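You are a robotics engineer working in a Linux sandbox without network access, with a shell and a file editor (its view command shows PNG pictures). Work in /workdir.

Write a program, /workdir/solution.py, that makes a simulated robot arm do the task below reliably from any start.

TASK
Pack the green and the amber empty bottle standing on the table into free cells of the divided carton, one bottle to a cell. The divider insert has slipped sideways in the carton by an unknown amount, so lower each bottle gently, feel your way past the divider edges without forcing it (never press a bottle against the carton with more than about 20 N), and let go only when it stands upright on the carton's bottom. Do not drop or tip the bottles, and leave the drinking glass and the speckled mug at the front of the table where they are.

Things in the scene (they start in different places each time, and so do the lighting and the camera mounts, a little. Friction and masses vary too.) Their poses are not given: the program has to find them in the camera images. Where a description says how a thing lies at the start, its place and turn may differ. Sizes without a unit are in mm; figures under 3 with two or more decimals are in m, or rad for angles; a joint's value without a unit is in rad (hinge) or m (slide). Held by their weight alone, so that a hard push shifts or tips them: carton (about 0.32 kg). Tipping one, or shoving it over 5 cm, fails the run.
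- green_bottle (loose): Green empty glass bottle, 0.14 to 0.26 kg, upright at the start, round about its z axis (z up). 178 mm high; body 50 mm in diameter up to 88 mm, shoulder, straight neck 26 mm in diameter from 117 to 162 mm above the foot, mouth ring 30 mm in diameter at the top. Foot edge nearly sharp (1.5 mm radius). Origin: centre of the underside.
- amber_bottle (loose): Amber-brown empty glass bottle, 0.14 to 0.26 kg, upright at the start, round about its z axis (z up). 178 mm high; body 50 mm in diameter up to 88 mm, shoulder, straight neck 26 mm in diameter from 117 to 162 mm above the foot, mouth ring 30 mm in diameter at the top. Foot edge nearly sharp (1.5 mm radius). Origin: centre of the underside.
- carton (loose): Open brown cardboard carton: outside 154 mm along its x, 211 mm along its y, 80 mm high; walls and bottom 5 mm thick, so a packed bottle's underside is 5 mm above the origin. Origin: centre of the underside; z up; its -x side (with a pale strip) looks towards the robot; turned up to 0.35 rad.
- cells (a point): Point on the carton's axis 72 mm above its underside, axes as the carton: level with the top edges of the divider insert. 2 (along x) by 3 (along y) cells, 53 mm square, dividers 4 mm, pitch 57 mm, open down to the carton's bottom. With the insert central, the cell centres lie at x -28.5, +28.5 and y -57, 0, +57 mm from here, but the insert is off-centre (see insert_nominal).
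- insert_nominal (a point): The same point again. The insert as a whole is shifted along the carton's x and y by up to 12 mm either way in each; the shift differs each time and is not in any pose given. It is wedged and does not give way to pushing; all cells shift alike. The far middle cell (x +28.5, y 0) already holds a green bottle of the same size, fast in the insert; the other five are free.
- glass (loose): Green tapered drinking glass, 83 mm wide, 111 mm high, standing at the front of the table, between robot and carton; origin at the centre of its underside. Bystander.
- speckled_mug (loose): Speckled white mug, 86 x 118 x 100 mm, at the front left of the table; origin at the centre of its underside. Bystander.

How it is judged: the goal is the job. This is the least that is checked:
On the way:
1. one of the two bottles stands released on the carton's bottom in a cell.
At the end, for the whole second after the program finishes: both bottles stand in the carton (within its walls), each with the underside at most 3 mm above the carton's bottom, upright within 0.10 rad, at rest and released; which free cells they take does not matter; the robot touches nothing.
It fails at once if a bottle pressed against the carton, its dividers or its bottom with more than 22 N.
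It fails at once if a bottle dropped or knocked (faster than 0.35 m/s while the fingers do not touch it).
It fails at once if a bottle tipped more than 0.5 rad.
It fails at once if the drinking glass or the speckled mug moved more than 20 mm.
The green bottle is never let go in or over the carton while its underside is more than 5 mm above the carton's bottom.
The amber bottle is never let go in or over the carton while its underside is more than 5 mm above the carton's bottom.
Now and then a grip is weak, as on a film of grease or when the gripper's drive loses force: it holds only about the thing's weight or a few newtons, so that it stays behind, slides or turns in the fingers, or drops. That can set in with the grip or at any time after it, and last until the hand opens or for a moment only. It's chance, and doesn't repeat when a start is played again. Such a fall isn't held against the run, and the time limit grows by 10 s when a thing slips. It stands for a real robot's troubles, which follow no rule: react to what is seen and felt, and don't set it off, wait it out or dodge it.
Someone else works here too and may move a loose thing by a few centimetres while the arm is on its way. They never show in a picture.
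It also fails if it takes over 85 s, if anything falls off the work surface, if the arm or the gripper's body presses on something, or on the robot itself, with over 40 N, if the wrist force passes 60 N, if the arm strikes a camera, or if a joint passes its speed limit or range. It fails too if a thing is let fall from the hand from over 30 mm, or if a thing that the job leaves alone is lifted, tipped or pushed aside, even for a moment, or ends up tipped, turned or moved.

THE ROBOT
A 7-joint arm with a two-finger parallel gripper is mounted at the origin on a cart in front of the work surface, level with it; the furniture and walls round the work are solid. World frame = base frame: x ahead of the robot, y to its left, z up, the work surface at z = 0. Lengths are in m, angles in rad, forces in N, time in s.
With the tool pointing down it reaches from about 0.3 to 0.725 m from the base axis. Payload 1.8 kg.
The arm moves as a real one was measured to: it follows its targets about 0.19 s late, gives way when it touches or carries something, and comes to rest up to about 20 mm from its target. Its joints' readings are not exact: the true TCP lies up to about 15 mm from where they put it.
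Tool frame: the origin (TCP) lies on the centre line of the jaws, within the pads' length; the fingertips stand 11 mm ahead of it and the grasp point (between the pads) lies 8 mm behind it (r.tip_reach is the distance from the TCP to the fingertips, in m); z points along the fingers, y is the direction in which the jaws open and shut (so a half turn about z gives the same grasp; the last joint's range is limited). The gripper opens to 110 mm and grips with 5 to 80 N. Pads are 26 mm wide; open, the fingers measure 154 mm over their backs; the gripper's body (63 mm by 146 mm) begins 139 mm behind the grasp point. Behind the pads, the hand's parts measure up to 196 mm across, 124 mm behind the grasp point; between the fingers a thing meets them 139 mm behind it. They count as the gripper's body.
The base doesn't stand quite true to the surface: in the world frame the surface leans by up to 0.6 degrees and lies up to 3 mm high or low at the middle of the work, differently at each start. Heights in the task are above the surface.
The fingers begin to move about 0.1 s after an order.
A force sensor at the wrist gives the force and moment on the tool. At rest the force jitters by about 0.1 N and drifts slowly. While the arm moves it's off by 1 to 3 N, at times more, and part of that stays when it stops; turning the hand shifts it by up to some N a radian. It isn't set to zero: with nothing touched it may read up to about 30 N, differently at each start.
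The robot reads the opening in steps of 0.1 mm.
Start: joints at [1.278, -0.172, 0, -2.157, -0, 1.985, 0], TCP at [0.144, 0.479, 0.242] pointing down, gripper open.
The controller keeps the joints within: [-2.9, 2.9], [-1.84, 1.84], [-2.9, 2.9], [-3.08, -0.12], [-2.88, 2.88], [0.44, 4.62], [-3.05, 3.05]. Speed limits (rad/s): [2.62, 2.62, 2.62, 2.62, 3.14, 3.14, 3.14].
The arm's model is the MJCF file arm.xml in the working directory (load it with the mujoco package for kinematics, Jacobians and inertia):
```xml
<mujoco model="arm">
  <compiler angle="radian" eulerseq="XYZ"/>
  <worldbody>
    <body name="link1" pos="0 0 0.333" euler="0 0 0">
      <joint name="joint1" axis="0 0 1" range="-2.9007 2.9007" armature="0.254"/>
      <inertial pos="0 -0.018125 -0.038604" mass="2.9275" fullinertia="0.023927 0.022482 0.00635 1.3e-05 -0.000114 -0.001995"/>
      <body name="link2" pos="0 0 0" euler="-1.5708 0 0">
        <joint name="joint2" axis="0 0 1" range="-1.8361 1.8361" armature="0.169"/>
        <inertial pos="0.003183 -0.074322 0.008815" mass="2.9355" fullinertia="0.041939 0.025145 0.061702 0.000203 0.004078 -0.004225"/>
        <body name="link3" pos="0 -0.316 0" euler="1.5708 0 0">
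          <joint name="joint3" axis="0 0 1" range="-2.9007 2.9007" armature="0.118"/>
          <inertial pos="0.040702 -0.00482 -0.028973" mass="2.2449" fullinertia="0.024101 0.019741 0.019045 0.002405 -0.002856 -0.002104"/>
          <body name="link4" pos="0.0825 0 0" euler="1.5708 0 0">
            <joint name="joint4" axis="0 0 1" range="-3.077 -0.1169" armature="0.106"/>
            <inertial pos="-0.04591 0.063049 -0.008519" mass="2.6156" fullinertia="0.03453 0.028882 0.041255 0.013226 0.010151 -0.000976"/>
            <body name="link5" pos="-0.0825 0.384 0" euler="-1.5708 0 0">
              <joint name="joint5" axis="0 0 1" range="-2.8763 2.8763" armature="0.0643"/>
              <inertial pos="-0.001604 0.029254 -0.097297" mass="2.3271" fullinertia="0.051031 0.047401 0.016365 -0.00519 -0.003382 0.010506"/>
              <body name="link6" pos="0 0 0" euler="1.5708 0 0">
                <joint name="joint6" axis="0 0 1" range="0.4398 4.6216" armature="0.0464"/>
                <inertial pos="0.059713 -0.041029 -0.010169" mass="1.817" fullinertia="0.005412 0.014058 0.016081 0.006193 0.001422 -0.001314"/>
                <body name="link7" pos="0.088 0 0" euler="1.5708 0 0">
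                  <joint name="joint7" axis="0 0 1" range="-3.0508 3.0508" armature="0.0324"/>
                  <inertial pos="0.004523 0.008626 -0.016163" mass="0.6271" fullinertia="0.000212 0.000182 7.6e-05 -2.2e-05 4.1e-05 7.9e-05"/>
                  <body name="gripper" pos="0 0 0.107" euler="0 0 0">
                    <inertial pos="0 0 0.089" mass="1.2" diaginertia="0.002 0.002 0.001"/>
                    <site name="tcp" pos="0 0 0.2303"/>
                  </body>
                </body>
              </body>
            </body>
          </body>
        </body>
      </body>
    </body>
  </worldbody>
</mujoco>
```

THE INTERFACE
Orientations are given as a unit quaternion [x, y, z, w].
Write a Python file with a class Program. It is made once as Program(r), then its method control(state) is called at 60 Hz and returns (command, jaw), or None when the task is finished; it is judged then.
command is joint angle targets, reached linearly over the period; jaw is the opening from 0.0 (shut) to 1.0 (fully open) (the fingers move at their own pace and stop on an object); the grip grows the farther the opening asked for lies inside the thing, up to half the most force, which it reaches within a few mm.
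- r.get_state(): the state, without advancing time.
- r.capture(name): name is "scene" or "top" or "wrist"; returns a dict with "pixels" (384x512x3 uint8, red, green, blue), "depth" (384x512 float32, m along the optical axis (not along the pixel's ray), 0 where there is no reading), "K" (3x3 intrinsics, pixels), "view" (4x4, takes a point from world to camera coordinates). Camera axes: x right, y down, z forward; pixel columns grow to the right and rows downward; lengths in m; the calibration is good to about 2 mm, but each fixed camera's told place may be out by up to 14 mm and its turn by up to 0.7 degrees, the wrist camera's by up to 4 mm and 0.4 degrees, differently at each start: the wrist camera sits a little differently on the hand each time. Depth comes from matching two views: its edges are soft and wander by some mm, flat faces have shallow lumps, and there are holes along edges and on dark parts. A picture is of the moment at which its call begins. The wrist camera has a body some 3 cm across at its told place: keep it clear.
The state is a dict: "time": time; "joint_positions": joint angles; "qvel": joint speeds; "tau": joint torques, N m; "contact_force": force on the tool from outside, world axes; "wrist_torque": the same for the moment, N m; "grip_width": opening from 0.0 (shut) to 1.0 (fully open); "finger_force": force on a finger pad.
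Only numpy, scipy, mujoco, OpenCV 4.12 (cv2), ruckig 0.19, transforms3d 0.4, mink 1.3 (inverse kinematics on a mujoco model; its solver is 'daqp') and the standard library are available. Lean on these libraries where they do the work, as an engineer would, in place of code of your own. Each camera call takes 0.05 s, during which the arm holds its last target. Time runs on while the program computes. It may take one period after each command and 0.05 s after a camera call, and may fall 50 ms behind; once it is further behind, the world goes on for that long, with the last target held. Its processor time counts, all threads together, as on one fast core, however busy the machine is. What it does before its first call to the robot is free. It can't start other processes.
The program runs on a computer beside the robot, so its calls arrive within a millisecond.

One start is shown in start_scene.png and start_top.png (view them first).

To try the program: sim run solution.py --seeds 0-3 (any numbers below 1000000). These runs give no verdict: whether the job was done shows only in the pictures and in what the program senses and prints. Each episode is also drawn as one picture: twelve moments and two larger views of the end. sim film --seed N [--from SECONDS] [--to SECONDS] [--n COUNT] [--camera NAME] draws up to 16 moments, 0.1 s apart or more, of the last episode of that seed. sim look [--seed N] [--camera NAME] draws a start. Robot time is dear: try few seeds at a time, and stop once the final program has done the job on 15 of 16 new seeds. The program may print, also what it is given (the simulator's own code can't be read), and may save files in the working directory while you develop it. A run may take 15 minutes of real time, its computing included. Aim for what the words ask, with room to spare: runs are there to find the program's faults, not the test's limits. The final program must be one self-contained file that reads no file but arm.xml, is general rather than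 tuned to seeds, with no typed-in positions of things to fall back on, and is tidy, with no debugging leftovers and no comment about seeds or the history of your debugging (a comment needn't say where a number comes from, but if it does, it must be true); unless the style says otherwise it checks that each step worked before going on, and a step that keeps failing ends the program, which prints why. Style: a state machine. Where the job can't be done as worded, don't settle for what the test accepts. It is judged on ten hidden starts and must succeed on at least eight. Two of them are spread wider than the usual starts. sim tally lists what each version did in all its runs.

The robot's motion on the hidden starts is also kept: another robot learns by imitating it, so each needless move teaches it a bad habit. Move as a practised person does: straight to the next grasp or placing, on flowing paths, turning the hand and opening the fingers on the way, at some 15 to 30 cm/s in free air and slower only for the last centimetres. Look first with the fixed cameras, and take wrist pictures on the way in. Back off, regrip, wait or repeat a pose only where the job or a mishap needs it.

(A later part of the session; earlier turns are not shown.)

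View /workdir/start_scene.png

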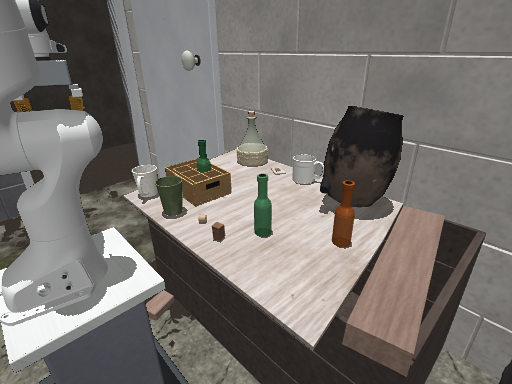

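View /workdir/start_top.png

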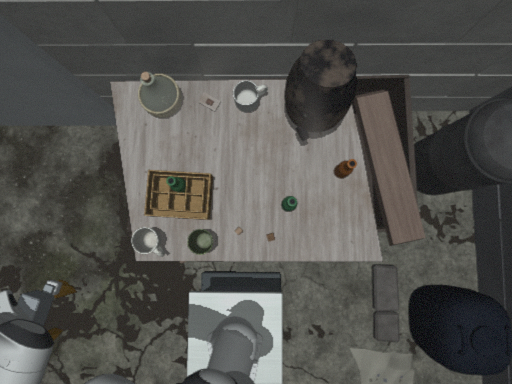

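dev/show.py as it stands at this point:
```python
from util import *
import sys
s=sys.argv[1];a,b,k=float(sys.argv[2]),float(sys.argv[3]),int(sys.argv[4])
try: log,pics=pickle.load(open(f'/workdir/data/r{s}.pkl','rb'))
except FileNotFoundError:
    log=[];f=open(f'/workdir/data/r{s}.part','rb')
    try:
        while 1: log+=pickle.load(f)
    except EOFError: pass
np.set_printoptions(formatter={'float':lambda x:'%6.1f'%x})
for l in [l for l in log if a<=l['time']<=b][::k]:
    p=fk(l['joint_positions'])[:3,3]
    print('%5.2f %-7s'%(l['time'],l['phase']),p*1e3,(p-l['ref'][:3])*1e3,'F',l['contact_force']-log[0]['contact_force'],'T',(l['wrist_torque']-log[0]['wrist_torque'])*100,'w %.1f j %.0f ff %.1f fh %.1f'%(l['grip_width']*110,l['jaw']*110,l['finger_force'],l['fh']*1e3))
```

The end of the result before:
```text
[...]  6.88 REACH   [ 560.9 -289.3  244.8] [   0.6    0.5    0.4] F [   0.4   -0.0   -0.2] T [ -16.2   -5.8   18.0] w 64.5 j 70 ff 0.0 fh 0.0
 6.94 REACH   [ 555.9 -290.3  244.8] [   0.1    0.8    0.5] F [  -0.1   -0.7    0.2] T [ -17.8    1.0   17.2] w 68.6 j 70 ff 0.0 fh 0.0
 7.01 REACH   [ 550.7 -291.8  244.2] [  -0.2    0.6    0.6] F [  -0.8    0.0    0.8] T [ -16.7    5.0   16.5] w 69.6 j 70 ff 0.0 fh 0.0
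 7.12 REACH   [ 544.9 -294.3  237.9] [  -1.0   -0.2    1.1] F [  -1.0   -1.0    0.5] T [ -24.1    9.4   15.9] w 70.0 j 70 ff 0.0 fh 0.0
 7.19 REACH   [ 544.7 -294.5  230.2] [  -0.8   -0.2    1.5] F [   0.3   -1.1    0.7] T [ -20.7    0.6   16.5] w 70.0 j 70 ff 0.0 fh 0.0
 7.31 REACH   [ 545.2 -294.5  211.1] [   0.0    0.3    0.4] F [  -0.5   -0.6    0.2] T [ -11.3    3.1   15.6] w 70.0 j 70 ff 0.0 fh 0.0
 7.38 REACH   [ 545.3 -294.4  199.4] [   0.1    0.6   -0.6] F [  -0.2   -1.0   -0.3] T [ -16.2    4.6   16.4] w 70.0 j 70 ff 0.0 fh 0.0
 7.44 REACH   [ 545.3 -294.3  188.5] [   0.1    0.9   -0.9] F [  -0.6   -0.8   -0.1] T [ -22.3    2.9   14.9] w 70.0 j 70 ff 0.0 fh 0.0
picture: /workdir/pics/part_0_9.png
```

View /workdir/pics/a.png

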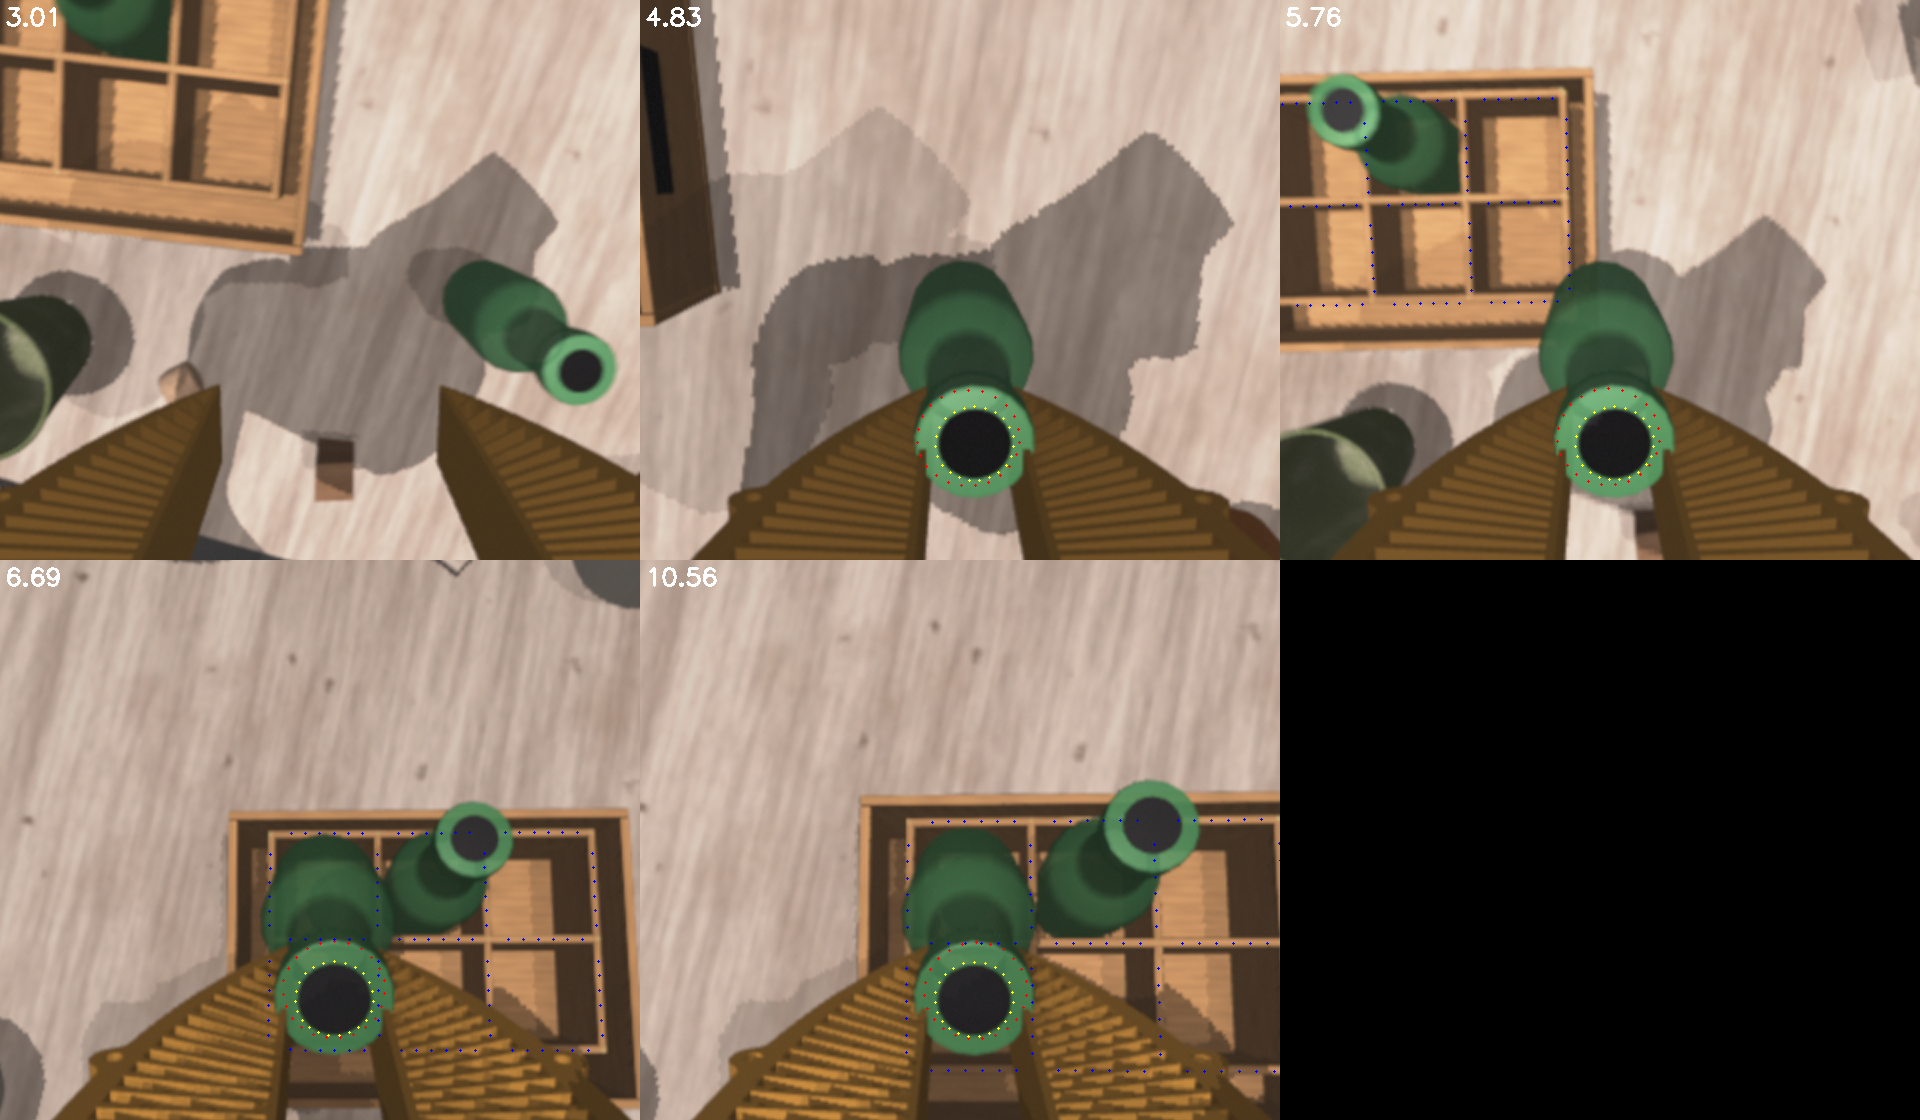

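```bash
cd /workdir/dev; grep -n -E '^(class|def) |^    def ' ../solution.py | awk '{printf "%s %s %s; ",$1,$2,$3}' | cut -c1-3500; echo; python3 ov.py 7 5 10 1; python3 show.py 7 7 10.2 4
```

View /workdir/pics/a.png

```text
81:def unit(vector): ; 85:def transform(frame, points):; 89:def level_distance(a, b):; 93:def turn_between(a, b):; 99:def yaw_matrix(yaw): ; 104:def robust_fit(design, values,; 116:class Bottle: ; 124:class Insert: ; 131: def cell(self,; 137:def divider_samples(): ; 152:class Picture: ; 155: def __init__(self,; 172: def fit_table(points):; 183: def to_world(self,; 186: def from_world(self,; 189: def project(self,; 193: def sample(self,; 200: def standing_bottles(self):; 230: def mouth(self,; 256: def bottle_at(self,; 263: def bottle_near(self,; 274: def insert_around(self,; 287: def refine_insert(self,; 314: def insert_near(self,; 322: def foot(self,; 344:def wrist_camera_error(shot, hand):; 362:def hand_rotation(pose): ; 367:class Stroke: ; 370: def __init__(self,; 382: def end(self):; 385: def progress(self,; 388: def time_at(self,; 391: def at(self,; 396:class Brake: ; 399: def __init__(self,; 403: def at(self,; 408:class Path: ; 411: def __init__(self,; 414: def at(self,; 418: def goal(self):; 422: def end(self):; 425: def move_to(self,; 429: def move_by(self,; 432: def stop(self,; 436:class Arm: ; 439: def __init__(self):; 452: def begin(self,; 457: def hand(self,; 464: def solve(self,; 472: def command(self,; 500:def plan_route(start, goal,; 515:class State(enum.Enum): ; 529:class GiveUp(Exception): ; 534:class Grip: ; 540: def axis(self):; 544:class Program: ; 547: def __init__(self,; 570: def control(self,; 579: def run(self):; 596: def sense(self,; 603: def wrench(self,; 606: def usual_lift_force(self):; 610: def lag(self):; 614: def hand_is_empty(self):; 618: def foot_height(self):; 622: def other_bottles(self):; 626: def look_due(self):; 629: def look(self):; 640: def measure_grip(self,; 661: def measure_insert(self,; 672: def roomy_turn(self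,; 684: def grasp_pose(self,; 687: def place_pose(self,; 695: def steer(self,; 702: def rise_to(self,; 709: def wait_until(self,; 713: def open_fingers(self):; 722: def next_bottle(self):; 733: def say(self,; 736: def count_failure(self,; 742: def lost_bottle(self):; 749: def survey(self):; 774: def reach(self):; 826: def grasp(self):; 842: def lift(self):; 867: def carry(self):; 898: def lower(self):; 915: def feel(self):; 944: def release(self):; 961: def set_down(self):; 981: def search(self):; 

5.18 CARRY mouth [  0.62   0.5  -45.46] foot [  0.32  -0.9  132.54] ins [562.98 110.61  -4.34] yaw -0.200 up [-13.87 -10.32] sc 0
5.42 CARRY mouth [  0.54   0.46 -45.28] foot [  0.11  -0.98 132.72] ins [562.98 110.61  -4.34] yaw -0.200 up [-13.87 -10.32] sc 0
5.65 CARRY mouth [  0.56   0.43 -45.3 ] foot [ -0.25  -1.09 132.69] ins [561.99  97.29   4.7 ] yaw -0.186 up [-6.95 10.25] sc 87
5.88 CARRY mouth [  0.56   0.49 -45.23] foot [ -0.23  -1.05 132.76] ins [564.29  98.42   6.11] yaw -0.186 up [-9.15  9.13] sc 104
6.12 CARRY mouth [  0.56   0.5  -45.24] foot [  0.05  -0.87 132.75] ins [566.52  99.12   7.37] yaw -0.186 up [-11.48   8.24] sc 94
6.35 CARRY mouth [  0.63   0.49 -45.33] foot [  0.03  -0.86 132.67] ins [569.13  99.2    8.42] yaw -0.186 up [-13.92   7.8 ] sc 86
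6.58 CARRY mouth [  0.55   0.5  -45.22] foot [  0.05  -1.12 132.77] ins [570.31  99.48   8.82] yaw -0.185 up [-14.94   7.99] sc 71
6.82 CARRY mouth [  0.66   0.54 -45.48] foot [ -0.06  -0.8  132.51] ins [570.72 100.89   8.91] yaw -0.185 up [-15.76   7.37] sc 67
7.05 CARRY mouth [  0.62   0.54 -45.38] foot [  0.11  -0.8  132.62] ins [570.58 101.4    8.81] yaw -0.185 up [-15.88   6.95] sc 69
9.18 FEEL bottle [ 450.85 -177.72    4.08]
9.77 RELEASE bottle [ 514.31 -360.96   -9.89]
 7.00 CARRY   [ 519.2  167.5  226.7] [  -1.8   -0.5   -1.3] F [  -0.1   -0.6   -2.4] T [   1.8   -1.8  -21.8] w 25.6 j 0 ff 40.0 fh 86.5
 7.12 INSERT  [ 520.2  169.2  227.9] [  -1.1   -0.0    0.7] F [  -0.2   -0.0   -1.2] T [  10.8   -2.8  -24.8] w 25.6 j 0 ff 40.0 fh 87.7
 7.18 INSERT  [ 520.7  169.7  228.5] [  -0.6    0.4    1.3] F [  -0.1   -0.0   -1.1] T [   9.9   -2.6  -25.2] w 25.6 j 0 ff 40.0 fh 88.3
 7.25 INSERT  [ 520.7  169.7  228.4] [  -0.5    0.2    1.4] F [  -0.3   -0.4   -0.7] T [   3.4   -2.1  -23.7] w 25.6 j 0 ff 40.0 fh 88.2
 7.32 INSERT  [ 520.7  169.6  226.8] [  -0.4   -0.1    1.1] F [   0.1    0.1   -0.5] T [   7.3   -2.1  -24.1] w 25.6 j 0 ff 40.0 fh 86.6
 7.38 INSERT  [ 520.7  169.4  224.0] [  -0.4   -0.3    0.3] F [  -0.0    0.0   -1.5] T [   3.5   -1.5  -25.2] w 25.6 j 0 ff 40.0 fh 83.8
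 7.45 INSERT  [ 520.7  169.4  221.1] [  -0.5   -0.3   -0.6] F [  -0.2   -0.4   -1.7] T [   4.3   -0.9  -24.0] w 25.6 j 0 ff 40.0 fh 80.9
 7.52 INSERT  [ 520.6  169.5  218.6] [  -0.6   -0.2   -1.1] F [  -0.2   -0.2   -1.4] T [   4.3   -1.5  -23.6] w 25.6 j 0 ff 40.0 fh 78.5
 7.58 INSERT  [ 520.7  169.5  216.6] [  -0.5   -0.2   -1.1] F [  -0.2   -0.2   -1.4] T [   6.7   -1.2  -23.6] w 25.6 j 0 ff 40.0 fh 76.4
 7.65 INSERT  [ 520.9  169.6  215.0] [  -0.4   -0.1   -0.7] F [   0.1    0.0   -1.6] T [   6.6   -2.1  -23.1] w 25.6 j 0 ff 40.0 fh 74.8
 7.72 INSERT  [ 521.1  169.7  213.5] [  -0.2    0.0   -0.2] F [   0.1   -0.2   -1.5] T [   5.2   -2.6  -23.3] w 25.6 j 0 ff 40.0 fh 73.3
 7.78 INSERT  [ 521.2  169.7  212.0] [  -0.2    0.1    0.3] F [   0.1   -0.2   -1.5] T [   4.4   -2.1  -24.7] w 25.6 j 0 ff 40.0 fh 71.8
 7.85 INSERT  [ 521.2  169.8  210.3] [  -0.1    0.2    0.6] F [   0.1   -0.0   -1.4] T [   6.4   -1.9  -23.3] w 25.6 j 0 ff 40.0 fh 70.1
 7.92 INSERT  [ 521.2  169.8  208.4] [  -0.3    0.2    0.7] F [  -0.2   -0.2   -1.2] T [   4.9   -0.9  -24.9] w 25.6 j 0 ff 40.0 fh 68.2
 7.98 INSERT  [ 521.1  169.8  206.2] [  -0.3    0.2    0.5] F [  -0.3   -0.4   -1.1] T [   5.0   -2.0  -24.1] w 25.6 j 0 ff 40.0 fh 66.0
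 8.05 INSERT  [ 521.1  169.8  204.0] [  -0.4    0.2    0.3] F [  -0.3   -0.2   -1.2] T [   4.2   -1.3  -24.2] w 25.6 j 0 ff 40.0 fh 63.8
 8.12 INSERT  [ 521.1  169.8  201.6] [  -0.4    0.3    0.1] F [  -0.3   -0.1   -1.0] T [   5.0   -0.3  -23.2] w 25.6 j 0 ff 40.0 fh 61.4
 8.18 INSERT  [ 521.3  169.9  198.2] [  -0.3    0.4    0.2] F [  -0.3   -0.1   -0.7] T [   5.4   -2.1  -24.3] w 25.6 j 0 ff 40.0 fh 58.0
 8.25 INSERT  [ 521.5  170.1  192.9] [  -0.2    0.6    0.2] F [  -0.1   -0.6   -0.9] T [   5.5   -2.2  -23.0] w 25.6 j 0 ff 40.0 fh 52.7
 8.32 INSERT  [ 521.6  170.2  186.7] [  -0.1    0.7   -0.0] F [  -0.4   -0.1   -1.8] T [   5.1   -1.3  -23.7] w 25.6 j 0 ff 40.0 fh 46.5
 8.38 INSERT  [ 521.6  170.1  180.4] [  -0.2    0.7   -0.3] F [  -0.2   -0.1   -2.0] T [   5.2   -0.8  -25.7] w 25.6 j 0 ff 40.0 fh 40.2
 8.45 INSERT  [ 521.7  170.0  174.4] [  -0.2    0.7   -0.4] F [  -0.1    0.1   -1.6] T [   4.9   -1.7  -24.1] w 25.6 j 0 ff 40.0 fh 34.2
 8.52 INSERT  [ 521.9  169.9  168.6] [  -0.1    0.6   -0.2] F [  -0.3   -0.0   -1.4] T [   3.9   -2.0  -23.8] w 25.6 j 0 ff 40.0 fh 28.4
 8.58 INSERT  [ 522.0  169.9  163.3] [  -0.1    0.7   -0.1] F [   0.1    0.0   -1.8] T [   3.5   -4.0  -23.3] w 25.6 j 0 ff 40.0 fh 23.1
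 8.65 INSERT  [ 521.9  169.9  159.8] [  -0.3    0.6   -0.2] F [   0.0   -0.0   -2.0] T [   5.0   -1.1  -23.3] w 25.6 j 0 ff 40.0 fh 19.6
 8.72 INSERT  [ 521.9  169.9  157.9] [  -0.4    0.7    0.2] F [  -0.1   -0.3   -1.7] T [   4.8   -0.2  -24.0] w 25.6 j 0 ff 40.0 fh 17.7
 8.78 INSERT  [ 521.8  169.9  156.3] [  -0.4    0.7    0.6] F [  -0.2   -0.6   -1.1] T [   3.8   -1.6  -24.1] w 25.6 j 0 ff 40.0 fh 16.1
 8.85 INSERT  [ 521.9  170.0  154.5] [  -0.4    0.8    0.8] F [   0.0   -0.1   -1.3] T [   5.7   -2.8  -23.7] w 25.6 j 0 ff 40.0 fh 14.3
 8.92 INSERT  [ 521.9  170.0  152.5] [  -0.4    0.8    0.8] F [  -0.1   -0.5   -1.3] T [   4.9   -2.0  -23.7] w 25.6 j 0 ff 40.0 fh 12.3
 8.98 INSERT  [ 521.9  170.0  150.3] [  -0.4    0.8    0.6] F [   0.1    0.1   -1.3] T [   4.8   -1.6  -22.6] w 25.6 j 0 ff 40.0 fh 10.1
 9.05 INSERT  [ 521.9  170.0  148.0] [  -0.5    0.8    0.3] F [  -0.0   -0.0   -1.5] T [   4.7   -0.4  -23.5] w 25.6 j 0 ff 40.0 fh 7.8
 9.12 INSERT  [ 521.9  169.9  145.8] [  -0.5    0.7    0.1] F [   0.0   -0.3   -1.9] T [   5.7   -1.1  -23.4] w 25.6 j 0 ff 40.0 fh 5.6
 9.18 RELEASE [ 522.8  170.1  144.6] [   0.4    1.0    3.0] F [   1.1    0.0    0.2] T [  -2.7   -5.1  -23.0] w 25.6 j 50 ff 40.0 fh 0.0
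 9.30 RELEASE [ 523.3  170.2  144.6] [   0.8    1.0    3.7] F [  -1.2    0.1    3.2] T [  18.0   42.2  -22.9] w 25.6 j 50 ff 40.0 fh 0.0
 9.37 RELEASE [ 523.2  170.1  144.5] [   0.7    1.0    3.6] F [   0.2   -0.2    0.6] T [   8.9   -5.1  -23.4] w 30.4 j 50 ff 0.0 fh 0.0
 9.43 RELEASE [ 522.5  169.8  143.7] [   0.0    0.7    1.8] F [  -0.5   -0.3   -0.3] T [   2.6    1.1  -23.7] w 44.7 j 50 ff 0.0 fh 0.0
 9.50 RELEASE [ 521.8  169.6  143.1] [  -0.7    0.4   -0.4] F [  -0.4   -0.5    0.1] T [   3.4   -1.4  -23.7] w 48.7 j 50 ff 0.0 fh 0.0
 9.57 RELEASE [ 521.2  169.4  142.9] [  -1.3    0.2   -2.2] F [  -0.4   -0.1    0.0] T [   4.8    2.7  -22.9] w 49.7 j 50 ff 0.0 fh 0.0
 9.63 RELEASE [ 521.2  169.3  143.7] [  -1.3    0.2   -3.5] F [  -0.3   -0.0   -1.2] T [   4.8   -0.0  -23.4] w 50.0 j 50 ff 0.0 fh 0.0
 9.70 RELEASE [ 521.5  169.3  147.9] [  -0.9    0.1   -4.3] F [  -0.2   -0.1   -2.2] T [   3.5   -1.1  -24.4] w 50.0 j 50 ff 0.0 fh 0.0
 9.77 REACH   [ 521.9  169.3  156.9] [  -0.4    0.1   -4.2] F [   0.2   -0.3   -2.5] T [   4.9   -2.8  -23.7] w 50.0 j 50 ff 0.0 fh 0.0
 9.88 REACH   [ 522.4  169.2  182.9] [   0.5   -0.2   -1.5] F [   0.8   -0.4   -0.1] T [   5.4   -1.3  -22.5] w 50.0 j 50 ff 0.0 fh 0.0
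 9.95 REACH   [ 522.5  168.9  200.1] [   0.9   -0.5    0.3] F [   0.3   -0.9    0.6] T [   5.6   -3.3  -24.3] w 50.0 j 70 ff 0.0 fh 0.0
10.02 REACH   [ 521.9  168.4  216.4] [   0.5   -0.5    1.3] F [   0.0    1.6    0.5] T [  13.4   -0.4  -23.2] w 50.0 j 70 ff 0.0 fh 0.0
10.08 REACH   [ 521.2  166.3  230.4] [   0.0   -0.2    1.4] F [  -0.1    1.1    0.6] T [  21.1   -0.1  -23.7] w 58.9 j 70 ff 0.0 fh 0.0
10.15 REACH   [ 520.6  160.9  240.5] [  -0.4    0.1    0.6] F [  -0.4    1.4    1.5] T [  28.0    0.4  -23.5] w 67.2 j 70 ff 0.0 fh 0.0
```

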